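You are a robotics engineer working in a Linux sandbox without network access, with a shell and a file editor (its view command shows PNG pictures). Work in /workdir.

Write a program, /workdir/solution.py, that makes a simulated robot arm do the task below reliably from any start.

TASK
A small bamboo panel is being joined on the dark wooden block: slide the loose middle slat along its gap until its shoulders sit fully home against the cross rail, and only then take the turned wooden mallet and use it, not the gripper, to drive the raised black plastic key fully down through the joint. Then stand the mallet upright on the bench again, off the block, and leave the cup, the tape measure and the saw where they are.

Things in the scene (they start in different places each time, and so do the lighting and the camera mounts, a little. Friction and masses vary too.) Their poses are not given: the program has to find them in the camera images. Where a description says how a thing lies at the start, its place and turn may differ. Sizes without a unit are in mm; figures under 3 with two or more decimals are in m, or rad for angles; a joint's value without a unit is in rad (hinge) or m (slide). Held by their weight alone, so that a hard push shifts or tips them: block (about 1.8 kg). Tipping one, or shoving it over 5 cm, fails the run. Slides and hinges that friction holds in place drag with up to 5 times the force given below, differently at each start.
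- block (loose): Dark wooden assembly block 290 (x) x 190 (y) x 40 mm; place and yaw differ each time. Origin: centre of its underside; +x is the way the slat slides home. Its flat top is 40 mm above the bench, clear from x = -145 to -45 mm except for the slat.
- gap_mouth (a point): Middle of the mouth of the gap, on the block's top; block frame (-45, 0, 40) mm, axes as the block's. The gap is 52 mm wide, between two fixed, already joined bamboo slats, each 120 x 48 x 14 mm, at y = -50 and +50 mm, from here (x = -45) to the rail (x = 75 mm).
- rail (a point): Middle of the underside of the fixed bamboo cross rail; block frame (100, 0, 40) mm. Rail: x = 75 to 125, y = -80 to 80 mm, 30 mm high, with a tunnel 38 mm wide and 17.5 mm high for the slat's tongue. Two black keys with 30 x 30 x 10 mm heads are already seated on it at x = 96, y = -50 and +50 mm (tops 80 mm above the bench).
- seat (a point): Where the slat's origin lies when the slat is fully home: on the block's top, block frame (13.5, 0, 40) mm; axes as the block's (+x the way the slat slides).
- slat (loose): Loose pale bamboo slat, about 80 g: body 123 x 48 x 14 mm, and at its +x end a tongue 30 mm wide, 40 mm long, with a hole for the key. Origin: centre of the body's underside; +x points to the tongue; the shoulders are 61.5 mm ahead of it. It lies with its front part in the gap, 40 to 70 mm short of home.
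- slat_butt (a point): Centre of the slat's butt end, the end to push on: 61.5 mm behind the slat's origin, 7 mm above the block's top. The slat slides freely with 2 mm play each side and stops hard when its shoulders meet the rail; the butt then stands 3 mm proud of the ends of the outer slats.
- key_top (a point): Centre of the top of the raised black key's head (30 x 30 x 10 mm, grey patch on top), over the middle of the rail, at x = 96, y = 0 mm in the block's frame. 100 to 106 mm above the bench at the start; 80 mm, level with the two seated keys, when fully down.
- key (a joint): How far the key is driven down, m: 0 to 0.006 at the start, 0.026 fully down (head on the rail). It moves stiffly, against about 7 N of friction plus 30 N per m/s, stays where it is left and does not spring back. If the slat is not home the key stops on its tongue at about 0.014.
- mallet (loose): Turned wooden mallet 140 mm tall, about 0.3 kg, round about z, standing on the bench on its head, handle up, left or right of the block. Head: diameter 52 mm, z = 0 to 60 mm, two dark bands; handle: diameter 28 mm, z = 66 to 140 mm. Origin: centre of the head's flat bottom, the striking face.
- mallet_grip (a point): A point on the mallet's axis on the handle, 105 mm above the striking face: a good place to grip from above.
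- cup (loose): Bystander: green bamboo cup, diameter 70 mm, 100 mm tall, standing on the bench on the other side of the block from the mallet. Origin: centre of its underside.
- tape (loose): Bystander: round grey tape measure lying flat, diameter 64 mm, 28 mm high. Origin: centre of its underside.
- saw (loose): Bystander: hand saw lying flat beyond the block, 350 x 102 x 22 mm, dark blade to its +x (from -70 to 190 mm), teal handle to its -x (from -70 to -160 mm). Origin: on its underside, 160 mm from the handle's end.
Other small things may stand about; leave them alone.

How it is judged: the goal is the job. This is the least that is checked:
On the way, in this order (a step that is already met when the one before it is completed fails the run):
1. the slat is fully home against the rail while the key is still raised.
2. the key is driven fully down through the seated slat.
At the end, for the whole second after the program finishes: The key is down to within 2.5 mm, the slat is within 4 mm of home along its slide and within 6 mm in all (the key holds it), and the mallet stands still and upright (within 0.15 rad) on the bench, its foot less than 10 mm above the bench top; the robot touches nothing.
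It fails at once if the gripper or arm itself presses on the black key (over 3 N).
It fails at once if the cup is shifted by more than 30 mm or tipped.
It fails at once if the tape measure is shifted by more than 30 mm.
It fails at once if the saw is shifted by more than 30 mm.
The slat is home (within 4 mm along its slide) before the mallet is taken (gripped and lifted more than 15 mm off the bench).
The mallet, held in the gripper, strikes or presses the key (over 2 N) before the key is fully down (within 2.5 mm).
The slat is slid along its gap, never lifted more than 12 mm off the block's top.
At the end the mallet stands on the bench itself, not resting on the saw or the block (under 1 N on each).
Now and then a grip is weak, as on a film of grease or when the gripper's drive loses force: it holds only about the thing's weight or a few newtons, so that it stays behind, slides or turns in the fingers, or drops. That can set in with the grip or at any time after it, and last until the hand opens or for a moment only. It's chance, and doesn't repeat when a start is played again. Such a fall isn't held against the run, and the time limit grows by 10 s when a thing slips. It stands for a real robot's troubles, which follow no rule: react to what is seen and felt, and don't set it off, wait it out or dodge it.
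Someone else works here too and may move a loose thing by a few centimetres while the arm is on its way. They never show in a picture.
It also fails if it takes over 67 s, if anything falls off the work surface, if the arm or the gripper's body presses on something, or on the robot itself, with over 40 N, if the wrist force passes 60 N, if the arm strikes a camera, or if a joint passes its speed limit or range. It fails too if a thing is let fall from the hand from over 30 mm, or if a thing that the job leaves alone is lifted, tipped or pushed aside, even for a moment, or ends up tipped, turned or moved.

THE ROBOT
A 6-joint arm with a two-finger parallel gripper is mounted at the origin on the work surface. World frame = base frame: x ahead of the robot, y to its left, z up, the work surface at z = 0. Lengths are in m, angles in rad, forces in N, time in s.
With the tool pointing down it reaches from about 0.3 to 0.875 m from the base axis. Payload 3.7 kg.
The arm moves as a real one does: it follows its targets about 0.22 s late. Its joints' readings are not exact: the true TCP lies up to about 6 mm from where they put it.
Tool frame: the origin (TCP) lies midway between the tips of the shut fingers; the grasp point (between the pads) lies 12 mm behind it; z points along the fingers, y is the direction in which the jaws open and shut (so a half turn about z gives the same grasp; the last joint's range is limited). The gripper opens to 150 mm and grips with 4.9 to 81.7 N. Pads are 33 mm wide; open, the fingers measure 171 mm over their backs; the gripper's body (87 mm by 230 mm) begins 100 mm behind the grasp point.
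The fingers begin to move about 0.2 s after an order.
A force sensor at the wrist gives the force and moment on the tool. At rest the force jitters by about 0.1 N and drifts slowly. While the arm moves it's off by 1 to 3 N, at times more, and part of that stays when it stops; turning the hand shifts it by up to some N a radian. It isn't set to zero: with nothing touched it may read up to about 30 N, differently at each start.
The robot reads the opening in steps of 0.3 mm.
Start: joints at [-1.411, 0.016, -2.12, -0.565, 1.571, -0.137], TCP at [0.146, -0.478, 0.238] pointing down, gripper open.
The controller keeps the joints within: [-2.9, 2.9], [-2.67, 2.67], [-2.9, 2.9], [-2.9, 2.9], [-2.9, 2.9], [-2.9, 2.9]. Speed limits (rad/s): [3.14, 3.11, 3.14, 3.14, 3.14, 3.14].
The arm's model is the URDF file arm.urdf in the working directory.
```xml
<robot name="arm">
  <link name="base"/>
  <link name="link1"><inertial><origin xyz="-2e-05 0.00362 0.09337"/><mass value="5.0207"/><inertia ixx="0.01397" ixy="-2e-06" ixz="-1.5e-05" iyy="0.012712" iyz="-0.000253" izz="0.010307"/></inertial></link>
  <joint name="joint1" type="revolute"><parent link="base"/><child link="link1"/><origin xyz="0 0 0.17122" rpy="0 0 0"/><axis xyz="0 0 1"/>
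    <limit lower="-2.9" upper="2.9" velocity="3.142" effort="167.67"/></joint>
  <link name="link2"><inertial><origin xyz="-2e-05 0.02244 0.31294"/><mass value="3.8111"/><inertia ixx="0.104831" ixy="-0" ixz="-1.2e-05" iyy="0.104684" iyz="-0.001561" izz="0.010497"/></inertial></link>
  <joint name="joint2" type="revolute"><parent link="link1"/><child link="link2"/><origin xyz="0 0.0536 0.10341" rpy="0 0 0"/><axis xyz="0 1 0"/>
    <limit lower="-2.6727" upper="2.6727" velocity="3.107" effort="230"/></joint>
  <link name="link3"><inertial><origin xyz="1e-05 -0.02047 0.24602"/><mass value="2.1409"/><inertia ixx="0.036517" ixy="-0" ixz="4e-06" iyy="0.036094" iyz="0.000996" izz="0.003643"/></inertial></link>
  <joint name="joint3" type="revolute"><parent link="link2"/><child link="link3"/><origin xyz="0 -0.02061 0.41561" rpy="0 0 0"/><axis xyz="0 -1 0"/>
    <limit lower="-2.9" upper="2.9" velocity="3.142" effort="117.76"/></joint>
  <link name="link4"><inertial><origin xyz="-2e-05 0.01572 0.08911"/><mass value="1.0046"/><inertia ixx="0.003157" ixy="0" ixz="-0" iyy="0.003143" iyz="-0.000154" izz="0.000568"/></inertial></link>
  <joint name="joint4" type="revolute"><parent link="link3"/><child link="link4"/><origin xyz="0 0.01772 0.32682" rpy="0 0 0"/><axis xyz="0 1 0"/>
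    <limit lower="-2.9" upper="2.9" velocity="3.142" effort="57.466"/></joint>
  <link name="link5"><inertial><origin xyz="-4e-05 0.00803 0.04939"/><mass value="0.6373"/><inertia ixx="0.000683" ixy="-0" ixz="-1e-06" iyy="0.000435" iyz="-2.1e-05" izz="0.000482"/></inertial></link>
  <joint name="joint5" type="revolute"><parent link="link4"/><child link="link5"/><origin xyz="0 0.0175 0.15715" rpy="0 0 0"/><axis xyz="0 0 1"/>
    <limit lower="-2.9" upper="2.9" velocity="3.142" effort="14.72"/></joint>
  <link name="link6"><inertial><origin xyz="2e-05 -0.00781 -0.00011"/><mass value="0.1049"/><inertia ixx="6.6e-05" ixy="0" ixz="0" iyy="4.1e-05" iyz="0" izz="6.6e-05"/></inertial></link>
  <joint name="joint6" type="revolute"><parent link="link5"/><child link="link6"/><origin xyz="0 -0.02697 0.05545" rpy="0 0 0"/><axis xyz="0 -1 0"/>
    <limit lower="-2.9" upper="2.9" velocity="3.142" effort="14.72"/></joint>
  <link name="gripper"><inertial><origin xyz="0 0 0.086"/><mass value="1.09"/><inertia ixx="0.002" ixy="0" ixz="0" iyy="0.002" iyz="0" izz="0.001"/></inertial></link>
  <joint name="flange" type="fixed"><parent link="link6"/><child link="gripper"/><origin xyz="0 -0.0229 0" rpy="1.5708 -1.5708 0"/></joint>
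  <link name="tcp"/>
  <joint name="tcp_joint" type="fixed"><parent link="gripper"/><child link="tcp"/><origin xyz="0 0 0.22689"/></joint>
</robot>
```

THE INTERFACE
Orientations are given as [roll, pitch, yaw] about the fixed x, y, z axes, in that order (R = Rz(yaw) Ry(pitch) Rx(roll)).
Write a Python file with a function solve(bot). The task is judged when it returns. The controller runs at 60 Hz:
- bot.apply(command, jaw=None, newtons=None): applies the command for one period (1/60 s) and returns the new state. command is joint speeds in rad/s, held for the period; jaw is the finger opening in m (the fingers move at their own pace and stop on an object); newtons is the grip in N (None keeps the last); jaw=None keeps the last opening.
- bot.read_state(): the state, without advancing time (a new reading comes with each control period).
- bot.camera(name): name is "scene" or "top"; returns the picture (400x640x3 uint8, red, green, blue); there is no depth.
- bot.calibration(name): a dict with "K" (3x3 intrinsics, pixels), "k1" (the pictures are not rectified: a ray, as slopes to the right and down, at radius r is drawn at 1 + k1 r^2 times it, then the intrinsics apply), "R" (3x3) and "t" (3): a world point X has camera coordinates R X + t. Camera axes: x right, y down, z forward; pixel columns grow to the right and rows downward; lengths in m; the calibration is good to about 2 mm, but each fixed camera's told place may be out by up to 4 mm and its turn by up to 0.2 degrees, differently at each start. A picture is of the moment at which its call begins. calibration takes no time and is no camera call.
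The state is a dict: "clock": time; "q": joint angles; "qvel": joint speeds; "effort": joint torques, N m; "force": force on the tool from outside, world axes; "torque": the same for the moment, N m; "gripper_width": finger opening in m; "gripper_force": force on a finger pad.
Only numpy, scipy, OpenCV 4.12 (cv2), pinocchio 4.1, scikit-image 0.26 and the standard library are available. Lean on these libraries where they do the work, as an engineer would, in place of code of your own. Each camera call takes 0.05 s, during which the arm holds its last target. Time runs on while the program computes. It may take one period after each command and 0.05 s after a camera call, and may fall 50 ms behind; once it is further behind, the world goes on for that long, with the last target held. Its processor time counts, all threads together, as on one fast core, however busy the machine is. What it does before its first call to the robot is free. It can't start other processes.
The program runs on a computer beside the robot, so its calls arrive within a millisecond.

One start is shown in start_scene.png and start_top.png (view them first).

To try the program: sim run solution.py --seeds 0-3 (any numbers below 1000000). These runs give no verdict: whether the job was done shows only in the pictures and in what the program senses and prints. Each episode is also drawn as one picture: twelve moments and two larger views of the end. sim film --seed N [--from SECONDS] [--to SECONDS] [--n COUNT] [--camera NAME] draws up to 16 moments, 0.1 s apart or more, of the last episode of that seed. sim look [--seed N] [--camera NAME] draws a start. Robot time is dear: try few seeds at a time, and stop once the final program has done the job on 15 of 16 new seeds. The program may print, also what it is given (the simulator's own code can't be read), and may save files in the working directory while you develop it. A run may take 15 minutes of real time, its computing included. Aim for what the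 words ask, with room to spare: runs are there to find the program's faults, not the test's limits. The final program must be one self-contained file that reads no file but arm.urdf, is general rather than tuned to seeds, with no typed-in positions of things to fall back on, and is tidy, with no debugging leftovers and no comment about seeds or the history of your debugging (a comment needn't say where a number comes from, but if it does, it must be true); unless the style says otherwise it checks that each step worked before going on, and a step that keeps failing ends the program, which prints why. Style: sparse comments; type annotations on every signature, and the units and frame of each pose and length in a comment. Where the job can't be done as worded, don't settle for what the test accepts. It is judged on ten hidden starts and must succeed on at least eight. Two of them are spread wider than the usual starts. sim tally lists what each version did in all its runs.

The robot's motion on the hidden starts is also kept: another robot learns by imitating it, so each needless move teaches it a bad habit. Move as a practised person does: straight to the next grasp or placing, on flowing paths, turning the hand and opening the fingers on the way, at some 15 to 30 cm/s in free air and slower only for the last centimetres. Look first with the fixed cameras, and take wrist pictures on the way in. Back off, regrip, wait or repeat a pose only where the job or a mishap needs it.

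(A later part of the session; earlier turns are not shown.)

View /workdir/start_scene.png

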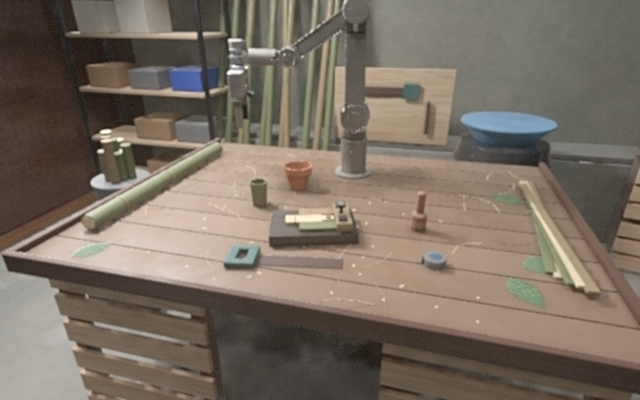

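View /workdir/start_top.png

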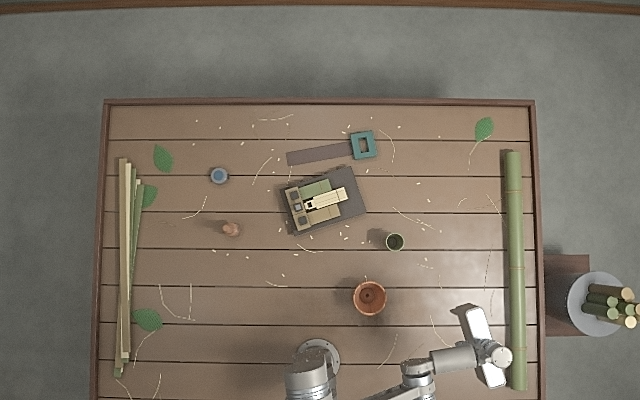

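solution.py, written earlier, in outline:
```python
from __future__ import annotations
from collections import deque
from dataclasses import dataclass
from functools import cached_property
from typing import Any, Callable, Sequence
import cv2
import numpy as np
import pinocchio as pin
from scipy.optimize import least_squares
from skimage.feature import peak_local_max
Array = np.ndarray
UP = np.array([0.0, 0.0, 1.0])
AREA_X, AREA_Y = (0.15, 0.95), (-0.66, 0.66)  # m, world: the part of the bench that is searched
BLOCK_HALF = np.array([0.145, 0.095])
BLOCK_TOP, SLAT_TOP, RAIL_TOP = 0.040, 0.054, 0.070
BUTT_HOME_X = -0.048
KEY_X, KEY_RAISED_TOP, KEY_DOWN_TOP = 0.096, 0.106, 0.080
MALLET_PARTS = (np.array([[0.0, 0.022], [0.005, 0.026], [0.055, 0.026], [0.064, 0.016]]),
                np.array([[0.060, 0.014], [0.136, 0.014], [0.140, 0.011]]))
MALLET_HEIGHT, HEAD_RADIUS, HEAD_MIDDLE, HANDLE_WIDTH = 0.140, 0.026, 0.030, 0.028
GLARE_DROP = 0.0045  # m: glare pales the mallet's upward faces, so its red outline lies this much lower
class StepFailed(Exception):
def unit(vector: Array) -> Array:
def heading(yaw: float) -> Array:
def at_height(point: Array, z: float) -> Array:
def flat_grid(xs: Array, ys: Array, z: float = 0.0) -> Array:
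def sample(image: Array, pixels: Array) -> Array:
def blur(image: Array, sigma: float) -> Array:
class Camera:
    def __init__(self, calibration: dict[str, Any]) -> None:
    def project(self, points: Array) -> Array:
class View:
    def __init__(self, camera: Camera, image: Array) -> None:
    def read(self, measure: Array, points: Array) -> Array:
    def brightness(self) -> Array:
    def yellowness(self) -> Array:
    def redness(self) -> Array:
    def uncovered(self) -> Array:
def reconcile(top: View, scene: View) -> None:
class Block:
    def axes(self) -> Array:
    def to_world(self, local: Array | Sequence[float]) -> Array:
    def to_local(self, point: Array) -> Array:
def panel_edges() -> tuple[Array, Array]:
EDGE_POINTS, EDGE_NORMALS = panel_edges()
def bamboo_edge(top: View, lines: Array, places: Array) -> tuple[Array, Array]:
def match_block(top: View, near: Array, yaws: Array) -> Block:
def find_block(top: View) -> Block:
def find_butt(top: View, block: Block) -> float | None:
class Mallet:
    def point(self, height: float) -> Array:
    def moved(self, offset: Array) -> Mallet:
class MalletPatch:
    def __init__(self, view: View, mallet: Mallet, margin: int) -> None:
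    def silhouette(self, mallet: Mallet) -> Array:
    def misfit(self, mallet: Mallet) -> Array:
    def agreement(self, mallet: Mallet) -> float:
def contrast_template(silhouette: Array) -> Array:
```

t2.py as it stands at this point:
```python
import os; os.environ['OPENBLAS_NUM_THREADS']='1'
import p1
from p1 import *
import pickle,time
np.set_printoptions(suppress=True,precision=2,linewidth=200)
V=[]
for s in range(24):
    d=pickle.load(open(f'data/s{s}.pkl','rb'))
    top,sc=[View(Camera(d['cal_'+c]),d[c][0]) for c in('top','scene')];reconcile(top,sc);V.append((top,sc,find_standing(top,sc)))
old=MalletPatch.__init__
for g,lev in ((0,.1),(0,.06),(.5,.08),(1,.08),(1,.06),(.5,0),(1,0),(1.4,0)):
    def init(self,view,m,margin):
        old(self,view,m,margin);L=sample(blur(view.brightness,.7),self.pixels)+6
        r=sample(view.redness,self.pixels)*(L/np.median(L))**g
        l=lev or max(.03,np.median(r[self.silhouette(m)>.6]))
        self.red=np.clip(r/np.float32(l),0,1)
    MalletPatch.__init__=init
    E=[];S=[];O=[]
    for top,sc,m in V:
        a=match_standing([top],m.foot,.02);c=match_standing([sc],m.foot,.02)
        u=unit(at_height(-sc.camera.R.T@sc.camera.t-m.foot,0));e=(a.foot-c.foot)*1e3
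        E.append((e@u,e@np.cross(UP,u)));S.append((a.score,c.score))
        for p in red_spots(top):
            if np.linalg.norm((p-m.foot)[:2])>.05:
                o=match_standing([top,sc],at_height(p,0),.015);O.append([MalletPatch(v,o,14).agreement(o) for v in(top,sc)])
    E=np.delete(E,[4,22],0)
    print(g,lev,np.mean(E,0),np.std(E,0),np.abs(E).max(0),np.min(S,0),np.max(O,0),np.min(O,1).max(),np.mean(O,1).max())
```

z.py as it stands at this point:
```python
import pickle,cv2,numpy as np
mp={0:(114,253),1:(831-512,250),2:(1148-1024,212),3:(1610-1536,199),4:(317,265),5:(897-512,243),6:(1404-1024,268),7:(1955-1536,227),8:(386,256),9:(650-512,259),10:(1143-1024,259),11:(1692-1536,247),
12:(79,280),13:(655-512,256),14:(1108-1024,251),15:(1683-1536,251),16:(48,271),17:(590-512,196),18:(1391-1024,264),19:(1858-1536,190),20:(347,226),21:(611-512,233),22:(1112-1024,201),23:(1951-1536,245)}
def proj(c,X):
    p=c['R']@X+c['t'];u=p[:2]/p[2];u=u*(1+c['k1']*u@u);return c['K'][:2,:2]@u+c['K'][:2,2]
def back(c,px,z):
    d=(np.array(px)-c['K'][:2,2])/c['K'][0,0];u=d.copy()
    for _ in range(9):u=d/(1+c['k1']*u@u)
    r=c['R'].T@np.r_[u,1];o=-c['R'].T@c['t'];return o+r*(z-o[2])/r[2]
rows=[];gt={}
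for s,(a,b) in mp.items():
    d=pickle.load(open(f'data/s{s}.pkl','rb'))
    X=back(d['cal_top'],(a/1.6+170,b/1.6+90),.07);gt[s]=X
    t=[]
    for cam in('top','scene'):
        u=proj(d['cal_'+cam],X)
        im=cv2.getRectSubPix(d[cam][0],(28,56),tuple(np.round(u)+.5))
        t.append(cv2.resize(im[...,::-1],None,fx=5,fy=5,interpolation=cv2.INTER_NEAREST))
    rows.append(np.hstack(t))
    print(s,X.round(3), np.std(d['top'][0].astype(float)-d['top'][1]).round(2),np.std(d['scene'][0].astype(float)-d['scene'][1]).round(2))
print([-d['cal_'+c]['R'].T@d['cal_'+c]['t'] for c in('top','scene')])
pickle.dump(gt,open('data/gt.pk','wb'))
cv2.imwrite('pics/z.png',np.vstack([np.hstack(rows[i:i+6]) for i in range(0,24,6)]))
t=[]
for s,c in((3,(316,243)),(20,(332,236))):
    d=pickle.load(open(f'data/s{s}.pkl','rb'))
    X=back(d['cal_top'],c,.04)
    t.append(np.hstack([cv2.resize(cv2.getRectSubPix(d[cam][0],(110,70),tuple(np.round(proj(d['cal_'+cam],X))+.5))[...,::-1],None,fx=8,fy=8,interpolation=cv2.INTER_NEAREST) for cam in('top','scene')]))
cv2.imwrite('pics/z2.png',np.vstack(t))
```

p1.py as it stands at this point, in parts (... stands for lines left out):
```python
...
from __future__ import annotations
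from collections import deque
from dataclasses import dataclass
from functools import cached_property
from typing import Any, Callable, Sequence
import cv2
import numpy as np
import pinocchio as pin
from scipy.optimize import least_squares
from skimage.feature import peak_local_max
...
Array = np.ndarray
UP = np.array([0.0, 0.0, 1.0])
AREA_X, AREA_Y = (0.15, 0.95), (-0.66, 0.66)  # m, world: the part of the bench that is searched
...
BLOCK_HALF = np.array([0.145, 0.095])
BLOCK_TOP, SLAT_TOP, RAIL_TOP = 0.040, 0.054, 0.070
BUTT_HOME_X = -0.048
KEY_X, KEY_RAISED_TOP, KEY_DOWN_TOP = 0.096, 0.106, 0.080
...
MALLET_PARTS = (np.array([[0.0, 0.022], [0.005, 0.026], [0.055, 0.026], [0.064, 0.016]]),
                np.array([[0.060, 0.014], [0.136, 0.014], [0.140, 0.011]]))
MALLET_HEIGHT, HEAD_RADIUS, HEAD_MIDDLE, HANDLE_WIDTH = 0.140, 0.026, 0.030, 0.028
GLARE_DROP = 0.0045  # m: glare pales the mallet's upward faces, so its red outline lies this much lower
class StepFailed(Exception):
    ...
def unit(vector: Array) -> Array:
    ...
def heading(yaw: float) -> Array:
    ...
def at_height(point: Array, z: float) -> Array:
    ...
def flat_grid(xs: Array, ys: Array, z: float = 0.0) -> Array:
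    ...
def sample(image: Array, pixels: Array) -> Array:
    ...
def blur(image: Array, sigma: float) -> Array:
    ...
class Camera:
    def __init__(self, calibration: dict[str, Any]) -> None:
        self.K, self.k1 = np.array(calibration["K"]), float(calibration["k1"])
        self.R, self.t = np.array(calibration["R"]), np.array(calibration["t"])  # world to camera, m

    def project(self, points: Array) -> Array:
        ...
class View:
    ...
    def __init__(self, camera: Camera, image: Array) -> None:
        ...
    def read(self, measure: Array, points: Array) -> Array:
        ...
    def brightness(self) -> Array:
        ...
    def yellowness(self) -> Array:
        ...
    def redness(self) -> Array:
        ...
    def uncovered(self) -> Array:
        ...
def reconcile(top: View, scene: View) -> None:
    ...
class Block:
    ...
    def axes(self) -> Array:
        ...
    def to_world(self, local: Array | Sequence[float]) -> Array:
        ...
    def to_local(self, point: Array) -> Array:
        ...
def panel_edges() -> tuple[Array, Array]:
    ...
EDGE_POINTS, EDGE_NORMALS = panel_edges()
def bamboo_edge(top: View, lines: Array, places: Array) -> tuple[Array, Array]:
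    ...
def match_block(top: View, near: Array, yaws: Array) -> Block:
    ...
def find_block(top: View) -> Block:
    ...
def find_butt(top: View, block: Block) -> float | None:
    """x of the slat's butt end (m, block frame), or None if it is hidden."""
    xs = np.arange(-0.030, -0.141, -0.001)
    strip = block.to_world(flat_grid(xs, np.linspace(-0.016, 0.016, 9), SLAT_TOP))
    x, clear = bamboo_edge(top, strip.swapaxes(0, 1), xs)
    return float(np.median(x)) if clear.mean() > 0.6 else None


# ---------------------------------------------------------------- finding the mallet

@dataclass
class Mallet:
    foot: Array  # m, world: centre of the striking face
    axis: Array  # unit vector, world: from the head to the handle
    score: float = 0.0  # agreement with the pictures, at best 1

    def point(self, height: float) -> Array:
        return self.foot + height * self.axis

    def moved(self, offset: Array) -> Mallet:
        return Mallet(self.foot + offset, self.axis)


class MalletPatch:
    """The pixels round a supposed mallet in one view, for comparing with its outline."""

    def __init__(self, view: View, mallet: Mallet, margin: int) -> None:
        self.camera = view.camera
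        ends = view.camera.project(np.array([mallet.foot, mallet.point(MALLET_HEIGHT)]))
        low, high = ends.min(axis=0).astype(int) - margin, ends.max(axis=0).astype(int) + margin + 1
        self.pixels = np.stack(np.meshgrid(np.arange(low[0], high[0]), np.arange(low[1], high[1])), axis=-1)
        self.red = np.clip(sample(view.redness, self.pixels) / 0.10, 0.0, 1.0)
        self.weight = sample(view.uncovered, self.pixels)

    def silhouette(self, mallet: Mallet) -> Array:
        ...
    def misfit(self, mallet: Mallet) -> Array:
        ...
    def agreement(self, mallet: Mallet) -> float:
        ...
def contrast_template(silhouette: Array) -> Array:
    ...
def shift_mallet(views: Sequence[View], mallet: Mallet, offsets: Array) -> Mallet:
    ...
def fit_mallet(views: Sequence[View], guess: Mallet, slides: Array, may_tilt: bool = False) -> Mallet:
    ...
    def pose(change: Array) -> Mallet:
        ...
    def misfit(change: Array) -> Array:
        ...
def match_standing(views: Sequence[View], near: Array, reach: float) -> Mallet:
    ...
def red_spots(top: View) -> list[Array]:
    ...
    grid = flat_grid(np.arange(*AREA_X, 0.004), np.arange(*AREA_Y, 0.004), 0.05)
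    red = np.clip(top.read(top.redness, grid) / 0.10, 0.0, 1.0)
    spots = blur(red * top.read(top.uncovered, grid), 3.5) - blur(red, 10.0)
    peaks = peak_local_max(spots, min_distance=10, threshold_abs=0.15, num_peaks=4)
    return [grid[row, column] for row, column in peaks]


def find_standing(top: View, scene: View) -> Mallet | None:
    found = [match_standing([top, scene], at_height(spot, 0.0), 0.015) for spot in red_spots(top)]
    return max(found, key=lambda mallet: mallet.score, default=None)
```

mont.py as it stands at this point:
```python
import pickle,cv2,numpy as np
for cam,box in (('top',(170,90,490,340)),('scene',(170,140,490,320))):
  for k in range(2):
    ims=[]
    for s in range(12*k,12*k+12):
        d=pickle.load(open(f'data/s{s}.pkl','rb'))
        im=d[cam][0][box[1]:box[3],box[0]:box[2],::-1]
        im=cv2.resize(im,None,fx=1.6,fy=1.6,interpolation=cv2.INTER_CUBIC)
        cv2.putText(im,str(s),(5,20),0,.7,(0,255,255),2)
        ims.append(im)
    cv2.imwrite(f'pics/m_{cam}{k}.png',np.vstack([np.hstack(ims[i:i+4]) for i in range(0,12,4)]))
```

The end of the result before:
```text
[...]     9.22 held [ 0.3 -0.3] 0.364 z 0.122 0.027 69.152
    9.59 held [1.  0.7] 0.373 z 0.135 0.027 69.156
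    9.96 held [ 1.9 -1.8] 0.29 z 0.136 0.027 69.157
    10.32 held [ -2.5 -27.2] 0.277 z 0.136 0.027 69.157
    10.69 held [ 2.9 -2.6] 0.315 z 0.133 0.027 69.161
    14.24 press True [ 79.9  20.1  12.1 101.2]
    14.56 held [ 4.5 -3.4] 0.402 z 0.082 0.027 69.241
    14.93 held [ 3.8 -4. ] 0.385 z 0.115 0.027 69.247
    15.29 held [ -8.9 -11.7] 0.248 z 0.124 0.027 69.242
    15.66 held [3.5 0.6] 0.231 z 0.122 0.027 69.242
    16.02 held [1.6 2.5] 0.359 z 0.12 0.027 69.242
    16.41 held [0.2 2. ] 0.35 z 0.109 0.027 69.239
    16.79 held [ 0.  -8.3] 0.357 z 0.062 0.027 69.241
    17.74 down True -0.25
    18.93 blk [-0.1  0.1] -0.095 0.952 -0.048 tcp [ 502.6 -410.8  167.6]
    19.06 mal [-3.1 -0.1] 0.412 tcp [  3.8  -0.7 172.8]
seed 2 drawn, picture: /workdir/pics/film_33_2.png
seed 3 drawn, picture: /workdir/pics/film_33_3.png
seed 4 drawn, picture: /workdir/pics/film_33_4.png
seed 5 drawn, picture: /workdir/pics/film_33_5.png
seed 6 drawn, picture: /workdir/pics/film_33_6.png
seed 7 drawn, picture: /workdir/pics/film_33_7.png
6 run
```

```bash
cd /workdir; cat > lib.py <<'E'
import os; os.environ['OPENBLAS_NUM_THREADS']='1'
os.system('cat p1.py p2.py p3.py > solution.py')
from solution import *
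import pickle,time
np.set_printoptions(suppress=True,precision=1,linewidth=220,threshold=99999)
_m=pin.buildModelFromUrdf('arm.urdf');_d=_m.createData()
def fk(q):
    pin.framesForwardKinematics(_m,_d,q);T=_d.oMf[_m.getFrameId('tcp')];return T.translation.copy(),T.rotation.copy()
def load(s):
    L,I,cal=pickle.load(open(f'data/r{s}.pkl','rb'));C={n:Camera(c) for n,c in cal.items()}
    V=[]
    for i,n,im in I:
        v=View(C[n],im);v.name=n;v.st=L[max(i-1,0)];v.t=v.st['clock'];v.p,v.R=fk(v.st['q']);V.append(v)
    reconcile(V[0],V[1]);return L,V
def tile(v,X,w=50,h=64,k=3):
    c=tuple(np.round(v.camera.project(X))+.5);g=lambda a:cv2.getRectSubPix(a,(w,h),c)
    a=g(v.redness)*600+80;f=np.dstack([a,a,a]);f[g(v.uncovered)<.5,0]=255
    im=cv2.resize(np.vstack([g(v.image)[...,::-1],f]).clip(0,255).astype(np.uint8),None,fx=k,fy=k,interpolation=0)
    cv2.putText(im,'%.1f'%v.t,(2,12),0,.45,(0,255,255));return im
def sheet(rows,f='pics/z.png'):
    R=[np.hstack(r) for r in rows];W=max(r.shape[1] for r in R)
    cv2.imwrite(f,np.vstack([np.pad(r,((0,4),(0,W-r.shape[1]),(0,0))) for r in R]))
E
cat > t4.py <<'E'
from lib import *
rows=[]
for s,ts in ((4,(9.38,10.12,10.48)),(6,(10.13,15.88,14.78)),(7,(10.32,15.29,15.66))):
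    L,V=load(s);m=find_standing(*V[:2])
    rows.append([tile(v,m.point(.07)) for v in V[:2]+V[7:11]+V[-2:]]+[tile(v,v.p-.04*UP) for v in V if min(abs(v.t-t) for t in ts)<.03])
sheet(rows)
L,V=load(6)
for st in L[::4]:
    t=st['clock']
    if 2.9<t<5.6 or 8<t<9.5 or 11<t<15.2 or 17.2<t<18.5:print('%.2f'%t,fk(st['q'])[0]*1e3,st['force']-L[0]['force'],(st['torque']-L[0]['torque'])*100,round(st['gripper_width']*1e3,1),round(st['gripper_force'],1))
E
python3 t4.py
```

View /workdir/pics/z.png

```text
2.93 [ 483.5 -151.6   96. ] [-0.1 -0.2 -0.8] [ 1.8  0.6 15.2] 0.6 0.0
3.00 [ 483.3 -151.3   84.4] [-0.1 -0.2 -0.8] [ 1.   2.1 14.9] 0.6 0.0
3.07 [ 483.  -151.1   74.4] [ 0.5  0.3 -0.2] [ 1.   1.4 14.1] 0.6 0.0
3.13 [ 482.7 -150.9   66.5] [-0.   0.9  0.2] [ 1.5  1.3 15.2] 0.6 0.0
3.20 [ 482.6 -150.8   60.8] [0.6 0.7 0.2] [ 2.1  1.4 15. ] 0.6 0.0
3.27 [ 482.7 -150.8   56.7] [-0.1 -0.2  0. ] [ 0.2  0.7 14.3] 0.6 0.0
3.33 [ 483.  -150.9   53.7] [ 0.3 -0.1  0.2] [-0.8  1.2 15. ] 0.6 0.0
3.40 [ 483.1 -150.7   51.1] [0.  0.  0.3] [-3.4  2.6 14.9] 0.6 0.0
3.47 [ 483.2 -149.6   49.2] [ 0.3 -0.3  0.1] [-1.4  2.2 13.8] 0.6 0.0
3.53 [ 483.4 -147.4   47.9] [ 0.  -0.5 -0.3] [-2.3  1.7 15.5] 0.6 0.0
3.60 [ 483.7 -144.6   47.1] [ 0.2 -0.3  0.1] [-0.8  3.1 14.3] 0.6 0.0
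3.67 [ 484.  -141.2   46.6] [-0.2 -0.2 -0.3] [ 0.3  2.1 15.8] 0.6 0.0
3.73 [ 484.4 -137.6   46.4] [ 0.5 -0.2 -0. ] [ 0.9  1.4 14.7] 0.6 0.0
3.80 [ 484.8 -133.9   46.2] [0.3 0.2 0.3] [-0.5  0.1 14.3] 0.6 0.0
3.87 [ 485.2 -130.    46. ] [ 0.2 -0.2 -0.4] [-4.1  1.3 15.5] 0.6 0.1
3.93 [ 485.5 -126.1   45.8] [ 0.8 -0.  -0.3] [-3.7  1.5 13.7] 0.6 0.1
4.00 [ 485.8 -122.1   45.5] [ 0.1 -0.1  0.4] [-3.7  0.8 15.8] 0.6 0.1
4.07 [ 486.1 -118.2   45.3] [-0.2 -0.4  0.2] [-1.9  1.8 14.4] 0.6 0.1
4.13 [ 486.3 -114.4   45. ] [ 0.1 -0.1  0.1] [-2.1  1.3 15.9] 0.6 0.1
4.20 [ 486.6 -111.1   44.9] [0.6 0.2 0.1] [-2.   1.2 14.8] 0.6 0.1
4.27 [ 486.9 -108.4   44.9] [0.4 0.1 0.4] [ 0.7  0.9 14.6] 0.6 0.1
4.33 [ 487.1 -106.3   45. ] [0.3 0.1 0.3] [-0.2  2.1 15. ] 0.6 0.1
4.40 [ 487.3 -104.8   45.2] [ 0.3  0.4 -0.1] [-1.5  1.8 15. ] 0.6 0.1
4.47 [ 487.5 -103.4   45.3] [ 0.2 -0.3  0. ] [-2.9  0.3 14.8] 0.6 0.1
4.53 [ 487.7 -102.3   45.4] [-0.1 -0.4 -0.1] [-2.1  0.9 14.3] 0.6 0.1
4.60 [ 487.8 -101.2   45.4] [ 0.1 -0.5  0.2] [-2.3  1.4 15.2] 0.6 0.1
4.67 [ 487.9 -100.2   45.5] [ 0.1 -0.5  0.2] [-2.9  1.3 13.8] 0.6 0.1
4.73 [488.  -99.2  45.5] [-0.  -0.1 -0.1] [-3.3  1.9 15.5] 0.6 0.1
4.80 [488.2 -98.3  45.5] [ 0.4 -0.3  0.1] [-2.4  1.5 14. ] 0.6 0.1
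4.87 [488.2 -97.3  45.5] [ 0.3 -0.1  0. ] [-2.5  0.5 14.5] 0.6 0.1
4.93 [488.3 -96.4  45.6] [ 0.3 -0.2  0.1] [-2.6  1.7 14.6] 0.6 0.1
5.00 [488.5 -95.4  45.6] [ 0.4 -0.1 -0.1] [-2.9  2.5 15.4] 0.6 0.1
5.07 [488.5 -94.8  45.6] [-0.3 -2.7  0.1] [-63.1  16.   14.8] 0.6 1.3
5.13 [488.3 -94.6  45.6] [-0.8 -5.  -0.3] [-115.4   28.1   14.8] 0.6 2.4
5.20 [488.5 -94.1  45.7] [-0.8 -3.7 -0.3] [-89.4  25.9  15.3] 0.6 1.9
5.27 [488.6 -94.1  45.9] [-0.8 -4.3 -0.3] [-97.7  26.   14.1] 0.6 2.0
5.33 [488.4 -94.   46.2] [-0.6 -2.3 -0.9] [-58.6  15.9  14.1] 0.6 1.2
5.40 [488.3 -94.2  47.4] [ 0.4 -0.  -0.5] [ 3.3 -0.3 14.6] 0.6 0.0
5.47 [488.1 -95.3  50.5] [ 0.9  0.1 -0.4] [-0.4  2.5 14.6] 0.6 0.0
5.53 [488.  -96.5  56.1] [ 0.2  0.2 -0. ] [-0.8  0.7 13.5] 0.6 0.0
8.03 [ 432.6 -337.5   82. ] [ 0.1 -0.2 -0.4] [0.  1.8 4. ] 81.5 0.0
8.10 [ 432.7 -337.5   81. ] [-0.1 -0.2  0. ] [1.  3.2 4.6] 70.8 0.0
8.17 [ 432.8 -337.5   80.4] [0.2 0.1 0.2] [0.6 2.3 4.9] 59.3 0.0
8.23 [ 432.5 -337.7   80. ] [-1.  -1.2  0.3] [-15.4  28.    4.9] 47.4 0.5
8.30 [ 432.5 -337.6   79.6] [-1.4 -0.8  0.7] [-13.9  32.1   4.4] 35.9 0.5
8.37 [ 432.6 -337.5   79.5] [-1.   0.7  4.6] [11.5 53.   4.7] 27.1 70.0
8.43 [ 432.7 -337.6   79.5] [-1.6  0.7  4.9] [18.9 75.   2.5] 26.8 70.0
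8.50 [ 432.7 -337.6   79.5] [-1.7  0.8  4.7] [16.4 75.7  2.9] 26.8 70.0
8.57 [ 432.5 -337.3   79.5] [ 1.  -0.6  0.2] [-25.8 -12.9   4.5] 26.8 70.0
8.63 [ 431.2 -335.8   79.9] [-0.2 -0.  -4.9] [4.  3.2 3.7] 26.8 70.0
8.75 [ 430.7 -335.2   89.6] [-0.2  0.  -3.8] [-0.9  1.5  4.6] 26.8 70.0
8.82 [ 431.2 -335.7   99.4] [-0.1 -0.4 -4.2] [-1.6  0.1  3.9] 26.8 70.0
8.88 [ 431.5 -336.   111. ] [-0.4  0.3 -4. ] [-1.2  0.9  3.9] 26.8 70.0
8.95 [ 431.9 -336.3  124. ] [-0.8  0.5 -3.8] [-2.2  1.2  2.8] 26.8 70.0
9.02 [ 432.3 -336.4  137.7] [ 0.8  0.9 -2.6] [-5.2  0.9  4.4] 26.8 70.0
9.13 [ 433.2 -334.5  161.2] [-0.1 -0.7 -2.8] [-9.8  1.9  5.7] 26.8 70.0
9.20 [ 433.9 -331.5  173.3] [ 0.1 -1.2 -1.9] [-11.1   3.3   5.6] 26.8 70.0
9.27 [ 434.7 -326.6  183.8] [ 0.1 -1.2 -3.8] [-11.2   4.7   6. ] 26.8 70.0
9.33 [ 436.  -319.5  192.7] [ 1.  -1.  -3.2] [-11.3   3.1   5. ] 26.8 70.0
9.40 [ 437.7 -310.3  200. ] [ 0.7 -0.7 -3.9] [-7.8  7.7  5.1] 26.8 70.0
11.05 [503.6  56.9 205.3] [-0.1  0.6 -2.9] [ 4.4 -1.9  4.5] 26.8 70.0
11.12 [504.2  58.8 202.4] [ 0.4  0.4 -2.9] [2.2 0.9 4.4] 26.8 70.0
11.18 [504.2  60.  199. ] [ 0.8 -0.1 -3.8] [1.2 2.4 4.5] 26.8 70.0
11.25 [504.1  60.7 195.7] [ 0.1 -0.1 -3.8] [-1.   3.3  5.2] 26.8 70.0
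11.32 [504.   61.1 192.8] [-0.   0.  -3.8] [-0.9  3.1  3.2] 26.8 70.0
11.38 [504.   61.4 190.5] [-0.   0.2 -3.7] [-1.6  3.6  4.9] 26.8 70.0
11.45 [504.2  61.7 188.7] [ 0.1  0.  -3.6] [-1.5  1.7  4.2] 26.8 70.0
11.52 [504.3  61.8 187.3] [ 0.3  0.1 -3.2] [-0.6  2.2  4.7] 26.8 70.0
11.58 [504.4  61.9 186. ] [ 0.4 -0.3 -3.4] [-2.2  3.2  4.2] 26.8 70.0
11.65 [504.4  62.1 184.7] [ 0.2 -0.2 -3.5] [-2.   3.3  4.4] 26.8 70.0
11.72 [504.4  62.1 183.4] [ 0.6  0.2 -3.3] [-0.7  3.4  4. ] 26.8 70.0
11.78 [504.4  62.1 182.1] [ 0.3  0.  -3.2] [-2.6  2.3  4.1] 26.8 70.0
11.85 [504.8  62.2 181.3] [-1.1 -0.   7.1] [-9.8 70.5  4.5] 26.8 70.0
11.92 [505.9  62.1 181.3] [-1.5 -0.3  8.9] [-15.5  82.5   4.4] 26.8 70.0
11.98 [506.3  62.1 180.7] [-2.1 -0.4  9. ] [-16.1  87.5   4.4] 26.8 70.0
12.05 [506.4  62.1 179.6] [-2.1 -0.2  8.8] [-15.5  87.6   4.3] 26.8 70.0
12.12 [506.4  62.1 178.4] [-2.  -0.3  8.9] [-15.6  85.    5.4] 26.8 70.0
12.18 [506.4  62.1 177.2] [-1.7 -0.1  8.8] [-16.3  83.2   6. ] 26.8 70.0
12.25 [506.4  62.1 176. ] [-1.8 -0.6  8.7] [-16.1  85.1   4. ] 26.8 70.0
12.32 [506.4  62.1 174.8] [-1.6 -0.3  8.7] [-14.9  85.    4.7] 26.8 70.0
12.38 [506.3  62.1 173.5] [-1.8 -0.5  9. ] [-15.7  86.7   5. ] 26.8 70.0
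12.45 [506.4  62.1 172.4] [-2.  -0.2  8.8] [-15.   87.2   4.9] 26.8 70.0
12.52 [506.4  62.1 171.2] [-1.8 -0.3  8.6] [-15.7  86.4   5. ] 26.8 70.0
12.58 [506.4  62.1 170. ] [-1.8 -0.5  8.7] [-15.6  86.6   5. ] 26.8 70.0
12.65 [506.3  62.1 168.7] [-2.  -0.4  9. ] [-15.8  85.7   4.9] 26.8 70.0
12.72 [506.4  62.1 167.6] [-2.1  0.1  8.6] [-16.2  83.    5.3] 26.8 70.0
12.78 [506.3  62.1 166.5] [-1.9 -0.3  8.7] [-16.   79.4   4.7] 26.8 70.0
12.85 [506.3  62.1 165.6] [-2.  -0.3  8.4] [-15.2  75.9   5. ] 26.8 70.0
12.92 [506.3  62.1 164.9] [-1.6 -0.3  8.5] [-14.8  76.2   4.1] 26.8 70.0
12.98 [506.3  62.1 164.4] [-1.6 -0.2  8.2] [-15.2  76.1   5.3] 26.8 70.0
13.05 [506.3  62.1 163.9] [-1.3 -0.2  8.2] [-15.2  77.2   5. ] 26.8 70.0
13.12 [506.3  62.1 163.6] [-1.5 -0.4  8.3] [-15.2  77.8   4.6] 26.8 70.0
13.18 [506.3  62.1 163.3] [-1.6 -0.2  8.3] [-16.1  77.9   4.4] 26.8 70.0
13.25 [506.3  62.1 163. ] [-1.8 -0.3  8. ] [-15.9  78.7   4.6] 26.8 70.0
13.32 [506.3  62.1 162.7] [-1.7 -0.4  8.2] [-15.7  79.6   4.6] 26.8 70.0
13.38 [506.3  62.1 162.4] [-1.6 -0.3  8.2] [-15.8  79.4   5.1] 26.8 70.0
13.45 [506.3  62.1 162.1] [-1.6 -0.3  8.2] [-16.1  80.1   4.8] 26.8 70.0
13.52 [506.3  62.1 161.9] [-1.6 -0.1  8.1] [-15.8  80.1   5.2] 26.8 70.0
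13.58 [506.3  62.1 161.6] [-1.8 -0.1  8.4] [-15.9  80.6   5.1] 26.8 70.0
13.65 [506.3  62.1 161.3] [-1.6 -0.4  8.3] [-15.9  80.2   5.7] 26.8 70.0
13.72 [506.3  62.1 161.1] [-1.7 -0.5  8.2] [-15.1  80.7   5.4] 26.8 70.0
13.78 [506.3  62.1 160.8] [-1.8 -0.4  8.4] [-16.8  80.7   4.1] 26.8 70.0
13.85 [506.3  62.1 160.5] [-1.8 -0.2  8.4] [-15.8  81.    5.4] 26.8 70.0
13.92 [506.3  62.1 160.3] [-1.8 -0.3  8.3] [-16.3  80.6   5.3] 26.8 70.0
13.98 [506.3  62.1 160. ] [-1.8 -0.1  8.3] [-15.7  80.9   5. ] 26.8 70.0
14.05 [506.3  62.1 159.7] [-1.7 -0.3  8.3] [-15.9  81.4   4.6] 26.8 70.0
14.12 [506.3  62.1 159.4] [-2.4 -0.3 10.3] [-16.1  98.2   4.3] 26.8 70.0
14.18 [506.6  62.1 159.5] [-2.3 -0.1 11. ] [-15.9 104.3   4.7] 26.8 70.0
14.25 [506.8  62.  159.4] [-2.7 -0.4 12.4] [-16.6 115.7   5. ] 26.8 70.0
14.32 [507.   62.  159.4] [-3.  -0.1 13.6] [-15.2 126.1   4.7] 26.8 70.0
14.38 [507.2  62.  159.4] [-3.4 -0.2 15. ] [-15.1 137.8   4.9] 26.8 70.0
14.45 [507.5  62.1 159.4] [-3.7  0.2 16.3] [-15.1 149.3   4.7] 26.8 70.0
14.52 [507.6  62.1 159.4] [-3.7 -0.1 17.2] [-16.1 153.6   6. ] 26.8 70.0
14.58 [507.4  62.1 159.5] [ 1.2  0.  10.2] [-9.8 -5.9  5.6] 26.8 70.0
14.65 [506.3  62.1 159.5] [1.5 0.1 2.1] [  1.  -27.6   5.4] 26.8 70.0
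14.72 [504.2  62.1 159.7] [ 0.4  0.  -4.5] [-1.   5.8  4.3] 26.8 70.0
14.78 [502.7  62.1 161.7] [-0.7  0.3 -5. ] [-2.1  8.4  4.6] 26.8 70.0
14.90 [503.5  62.2 172.2] [-0.3  0.2 -3.4] [-1.9 -4.   3.7] 26.8 70.0
14.97 [503.8  61.6 179. ] [-0.2  0.3 -3.6] [ 7.8 -0.6  4.3] 26.8 70.0
15.03 [503.6  59.4 185.4] [ 0.1  0.5 -2.5] [9.6 0.4 5.4] 26.8 70.0
15.10 [503.   54.9 191. ] [ 0.6  1.5 -3.1] [13.8  0.5  3.8] 26.8 70.0
17.27 [ 432.8 -336.9  101.8] [-0.3  0.5 -3.9] [-1.   1.4  4.2] 26.8 70.0
17.33 [ 432.6 -336.9   94.9] [-0.5  0.5 -4.7] [-0.8  1.3  3.5] 26.8 70.0
17.40 [ 432.5 -336.8   90. ] [-0.   0.9 -4.3] [0.3 2.2 3.8] 26.8 70.0
17.47 [ 432.5 -337.    86.7] [ 0.4 -0.1 -4.3] [0.6 2.4 4.5] 26.8 70.0
17.53 [ 432.6 -337.1   84.8] [ 0.6  0.2 -3.8] [-1.3  2.1  4.9] 26.8 70.0
17.60 [ 432.7 -337.3   83.5] [ 0.  -0.2 -3.6] [-0.5  0.6  3.8] 26.8 70.0
17.67 [ 432.8 -337.4   82.6] [ 0.1  0.2 -3.9] [-0.2  2.8  4.1] 26.8 70.0
17.73 [ 432.8 -337.4   81.7] [ 0.3 -0.  -3.7] [-1.5  1.6  4.1] 26.8 70.0
17.80 [ 432.8 -337.4   80.9] [ 0.4 -0.1 -3.5] [-0.   1.8  4.8] 26.8 70.0
17.87 [ 432.7 -337.3   80.1] [ 0.4 -0.1 -3.7] [0.2 1.9 4. ] 26.8 70.0
17.93 [ 432.8 -337.4   79.5] [-0.5  0.6  1.6] [27.9 36.5  2.5] 26.8 70.0
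18.00 [ 433.1 -337.8   79.5] [-1.1  1.1  4.9] [37.1 57.   2. ] 26.8 70.0
18.07 [ 433.1 -337.8   79.5] [-1.2  1.3  4.8] [36.9 57.4  2.8] 26.8 70.0
18.13 [ 433.  -337.7   79.5] [0.1 0.3 4. ] [10.  20.9  4.3] 26.8 70.0
18.20 [ 432.7 -337.3   79.3] [ 0.2 -0.   0.3] [1.3 0.7 4.6] 30.7 0.0
18.27 [ 432.4 -337.1   79.2] [ 0.1 -0.1 -0.1] [1.7 2.  4.2] 40.4 0.0
18.33 [ 432.3 -337.    79.4] [ 0.1 -0.2  0.1] [0.2 1.9 3.9] 51.7 0.0
18.40 [ 432.1 -336.8   79.8] [ 0.4 -0.1  0.2] [0.4 1.5 5. ] 63.2 0.0
18.47 [ 431.8 -336.5   81.1] [ 0.2  0.5 -0.6] [0.2 2.2 4. ] 68.4 0.0
```

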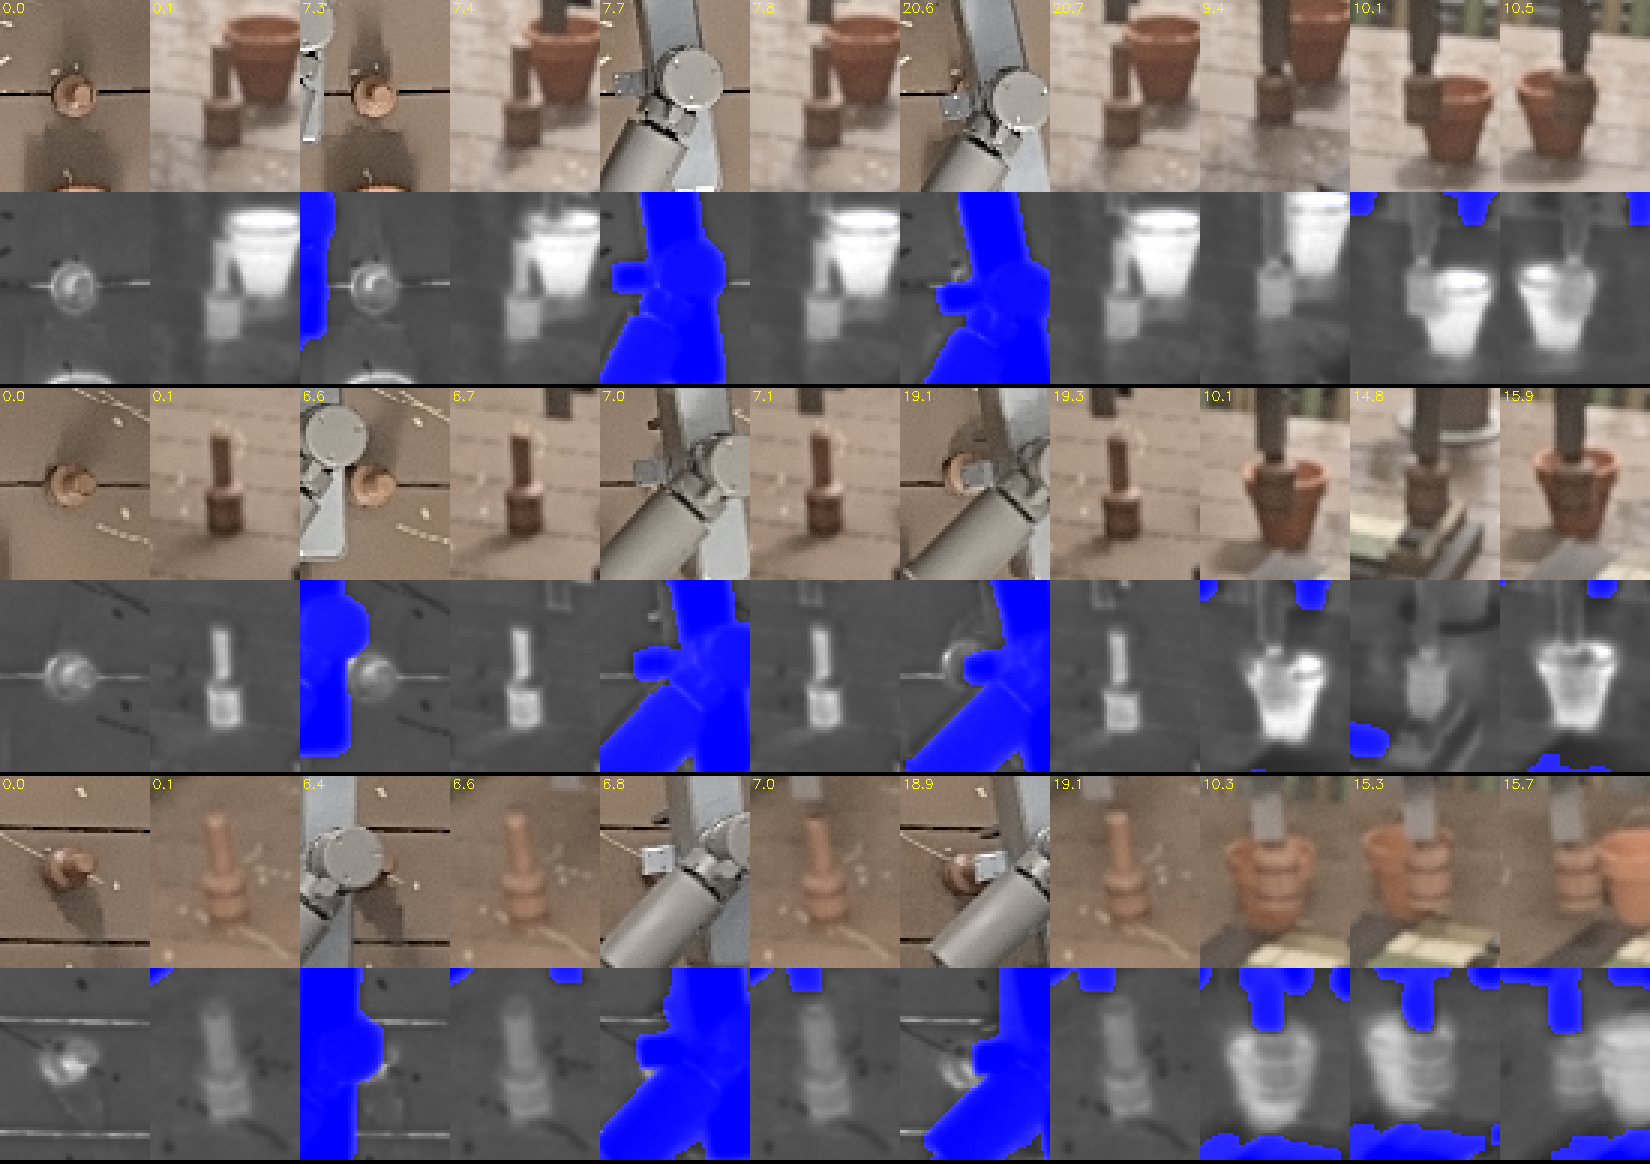

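```bash
cd /workdir; python3 - <<'E'
s=open('p1.py').read()
s=s.replace('''  # world to camera, m
''','''  # world to camera, m
        self.decoys: Array | float = 0.0  # 1 at pixels where something other than the mallet is red
''')
s=s.replace("self.weight = sample(view.uncovered, self.pixels)","self.weight = sample(view.uncovered * (1.0 - view.camera.decoys), self.pixels)")
s=s.replace('''    def moved(self, offset: Array) -> Mallet:
        return Mallet(self.foot + offset, self.axis)
''','''    @property
    def upright(self) -> bool:
        return self.axis[2] > 0.95

    @property
    def stands_on_bench(self) -> bool:
        return self.upright and self.foot[2] < 0.02
''')
s=s.replace('''

# ---------------------------------------------------------------- finding the mallet''','''

def find_key_top(scene: View, block: Block) -> float:
    """Height (m, world) at which the key's grey patch best stands out from its black head."""
    heights = np.arange(KEY_DOWN_TOP - 0.006, KEY_RAISED_TOP + 0.006, 0.001)
    centres = block.to_world([KEY_X, 0.0, 0.0]) + heights[:, None, None] * UP
    ahead = unit(at_height(scene.camera.R[2], 0.0))
    row = np.linspace(-0.006, 0.006, 5)[:, None] * np.cross(ahead, UP)
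    blue = np.ascontiguousarray(scene.image[..., 2])
    patch = scene.read(2.0 * blue - scene.brightness, centres + row)
    front = scene.read(scene.brightness, centres + row - 0.016 * ahead - 0.006 * UP)
    return float(heights[np.mean(patch - front, axis=1).argmax()])


# ---------------------------------------------------------------- finding the mallet''')
a=s.index('def find_standing')
s=s[:a]+'''def find_standing(top: View, scene: View) -> Mallet | None:
    found = [match_standing([top, scene], at_height(spot, 0.0), 0.015) for spot in red_spots(top)]
    return max((mallet for mallet in found if mallet.score > 0.33), key=lambda mallet: mallet.score, default=None)


def find_fallen(top: View, scene: View) -> Mallet | None:
    """The mallet in whatever pose, on the bench or on the block."""
    views, steps = [top, scene], np.arange(-0.024, 0.025, 0.004)
    offsets = np.concatenate([flat_grid(steps, steps, z).reshape(-1, 3) for z in np.arange(0.0, 0.11, 0.005)])
    axes = [UP] + [heading(yaw) for yaw in np.arange(16) * np.pi / 8]
    found = []
    for spot in red_spots(top):
        head = at_height(spot, HEAD_RADIUS)
        guesses = [shift_mallet(views, Mallet(head - HEAD_MIDDLE * axis, axis), offsets) for axis in axes]
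        for guess in sorted(guesses, key=lambda mallet: mallet.score)[-2:]:
            found.append(fit_mallet(views, guess, np.eye(3), may_tilt=True))
    best = max((mallet for mallet in found if mallet.score > 0.3), key=lambda mallet: mallet.score, default=None)
    if best and best.stands_on_bench:
        return match_standing(views, at_height(best.foot, 0.0), 0.015)
    if best and best.upright:
        return fit_mallet(views, Mallet(best.foot, UP), np.eye(3))
    return best


def mark_decoys(view: View, mallet: Mallet) -> None:
    red = cv2.morphologyEx((view.redness > 0.05).astype(np.float32), cv2.MORPH_OPEN, np.ones((5, 5), np.uint8))
    patch = MalletPatch(view, mallet, 14)
    own = patch.pixels[cv2.dilate(patch.silhouette(mallet), np.ones((5, 5), np.uint8)) > 0.5]
    own = np.clip(own, 0, np.array(red.shape[::-1]) - 1)
    red[own[:, 1], own[:, 0]] = 0.0
    view.camera.decoys = cv2.dilate(cv2.erode(red, np.ones((5, 5), np.uint8)), np.ones((7, 7), np.uint8))


def measure_sag(scene: View, held: Mallet) -> tuple[float, float]:
    """How far (m) the mallet is below its supposed pose, and by how much that fits the picture better."""
    best = shift_mallet([scene], held, np.arange(-0.066, 0.03, 0.001)[:, None] * UP)
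    return held.foot[2] - best.foot[2], best.score - shift_mallet([scene], held, np.zeros((1, 3))).score
'''
open('p1.py','w').write(s)
E
cat > t5.py <<'E'
from lib import *
for s in range(8):
    L,V=load(s);m=find_standing(*V[:2]);b=find_block(V[0])
    for v in V[:2]:mark_decoys(v,m)
    r=match_standing([V[1]],m.foot,.03);f=find_fallen(*V[:2])
    print(s,'ref',(r.foot-m.foot)[:2]*1e3,round(r.score,2),'any',(f.foot-m.foot)*1e3,f.axis,'key',np.array([find_key_top(v,b) for v in (V[1],V[10],V[-3],V[-1])])*1e3)
    print('  trk',[(str((x.foot-r.foot)[:2]*1e3),round(x.score,2)) for x in [match_standing([v],r.foot,.07) for v in (V[6],V[8],V[10],V[-1])]])
    print('  sag',' '.join('%.0f/%.2f'%(a*1e3,g) for a,g in [measure_sag(v,Mallet(v.p-.079*UP,UP)) for v in V[11:-2]]))
K=[]
for s in range(24):
    d=pickle.load(open(f'data/s{s}.pkl','rb'))
    top,sc=[View(Camera(d['cal_'+c]),d[c][0]) for c in('top','scene')];reconcile(top,sc);K.append(find_key_top(sc,find_block(top)))
print(np.array(K)*1e3)
E
python3 t5.py
```

```text
0 ref [-1.2 -0.1] 0.68 any [ 0. -0.  0.] [0. 0. 1.] key [102. 101.  82.  82.]
  trk [('[ 1.3 -0.1]', 0.69), ('[-0.9  0. ]', 0.68), ('[0.2 0.1]', 0.68), ('[-0.2  0.6]', 0.68)]
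  sag 4/0.00 -0/0.00 -0/0.00 -0/0.00 -0/0.00 -0/0.00 -0/0.00 -0/0.00 -0/0.00 -0/0.00 -0/0.00 -0/0.00
1 ref [2.2 1.9] 0.68 any [0.4 0.1 0. ] [0. 0. 1.] key [103. 103.  80.  80.]
  trk [('[-2.1 -0.2]', 0.69), ('[-1.2 -0. ]', 0.68), ('[-0.4  0.2]', 0.68), ('[4.8 1. ]', 0.69)]
  sag 8/0.03 4/0.01 4/0.00 8/0.03 7/0.02 4/0.01 3/0.01 3/0.01 1/0.00 4/0.01 8/0.03 6/0.02 4/0.01 4/0.01
2 ref [-1.   0.3] 0.6 any [-0.  -0.1  0. ] [0. 0. 1.] key [105. 105.  81.  81.]
  trk [('[-0.8 -0.1]', 0.62), ('[-1.   0.1]', 0.62), ('[17.3 -9.2]', 0.61), ('[18.9 -8.7]', 0.62)]
  sag 4/0.01 -0/0.00 -0/0.00 -0/0.00 -0/0.00 4/0.01 -0/0.00 -0/0.00 -0/0.00 -0/0.00
3 ref [ 5.4 -0.1] 0.5 any [0.1 0.1 0. ] [0. 0. 1.] key [101. 101.  79.  79.]
  trk [('[-14.3  21.2]', 0.51), ('[-14.3  21.2]', 0.51), ('[-14.7  21.2]', 0.5), ('[-16.1  21.9]', 0.52)]
  sag 7/0.01 3/0.00 3/0.00 -0/0.00 4/0.01 4/0.01 7/0.01 7/0.02 4/0.01 3/0.00 4/0.01 -0/0.00
4 ref [-8.2 -1.6] 0.45 any [ 0.1 -0.4  0. ] [0. 0. 1.] key [102. 103.  82.  82.]
  trk [('[0.7 0.4]', 0.44), ('[0.9 0.3]', 0.45), ('[-0.4 -0.1]', 0.46), ('[-1.  -0.9]', 0.46)]
  sag -4/0.00 -4/0.00 -0/0.00 -29/0.02 -4/0.01 -3/0.00 -4/0.01 -0/0.00 -3/0.00 -3/0.00 -4/0.01 -4/0.00 -0/0.00 -4/0.01
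5 ref [1.1 1.1] 0.61 any [ 0. -0.  0.] [0. 0. 1.] key [107. 107.  82.  82.]
  trk [('[-1.8 -0.6]', 0.64), ('[-0.3 -0.1]', 0.61), ('[-0.3 -0.3]', 0.61), ('[-0.9 -0.8]', 0.61)]
  sag 4/0.01 -0/0.00 -0/0.00 -0/0.00 -0/0.00 -0/0.00 -0/0.00 -0/0.00 5/0.01 -0/0.00 -0/0.00 -0/0.00 -0/0.00 -0/0.00 -0/0.00 4/0.00
6 ref [3.8 2.9] 0.69 any [ 0.1 -0.   0. ] [0. 0. 1.] key [102. 102.  82.  82.]
  trk [('[2.7 1. ]', 0.69), ('[0.9 0. ]', 0.69), ('[-0.1 -0.2]', 0.69), ('[12.8  1.8]', 0.68)]
  sag 8/0.02 -0/0.00 -0/0.00 -0/0.00 -29/0.01 -0/0.00 4/0.00 3/0.00 -0/0.00 -0/0.00 15/0.00 -0/0.00 -0/0.00 4/0.00
7 ref [-4.8 -2.7] 0.53 any [-0.1 -0.1  0. ] [0. 0. 1.] key [101. 102.  82.  82.]
  trk [('[ 0.2 -0.1]', 0.54), ('[-0.3 -0.1]', 0.52), ('[-1.8 -1.2]', 0.51), ('[-8.2 -3. ]', 0.51)]
  sag -0/0.00 11/0.02 7/0.01 4/0.01 7/0.02 -10/0.00 10/0.02 7/0.02 7/0.02 66/0.02 8/0.02 4/0.00 4/0.00 12/0.03
[102. 102. 105. 101. 102. 107. 102. 102. 104. 107. 102. 100.  98. 101. 103. 101. 106. 102. 101. 103. 101.  98. 105. 101.]
```

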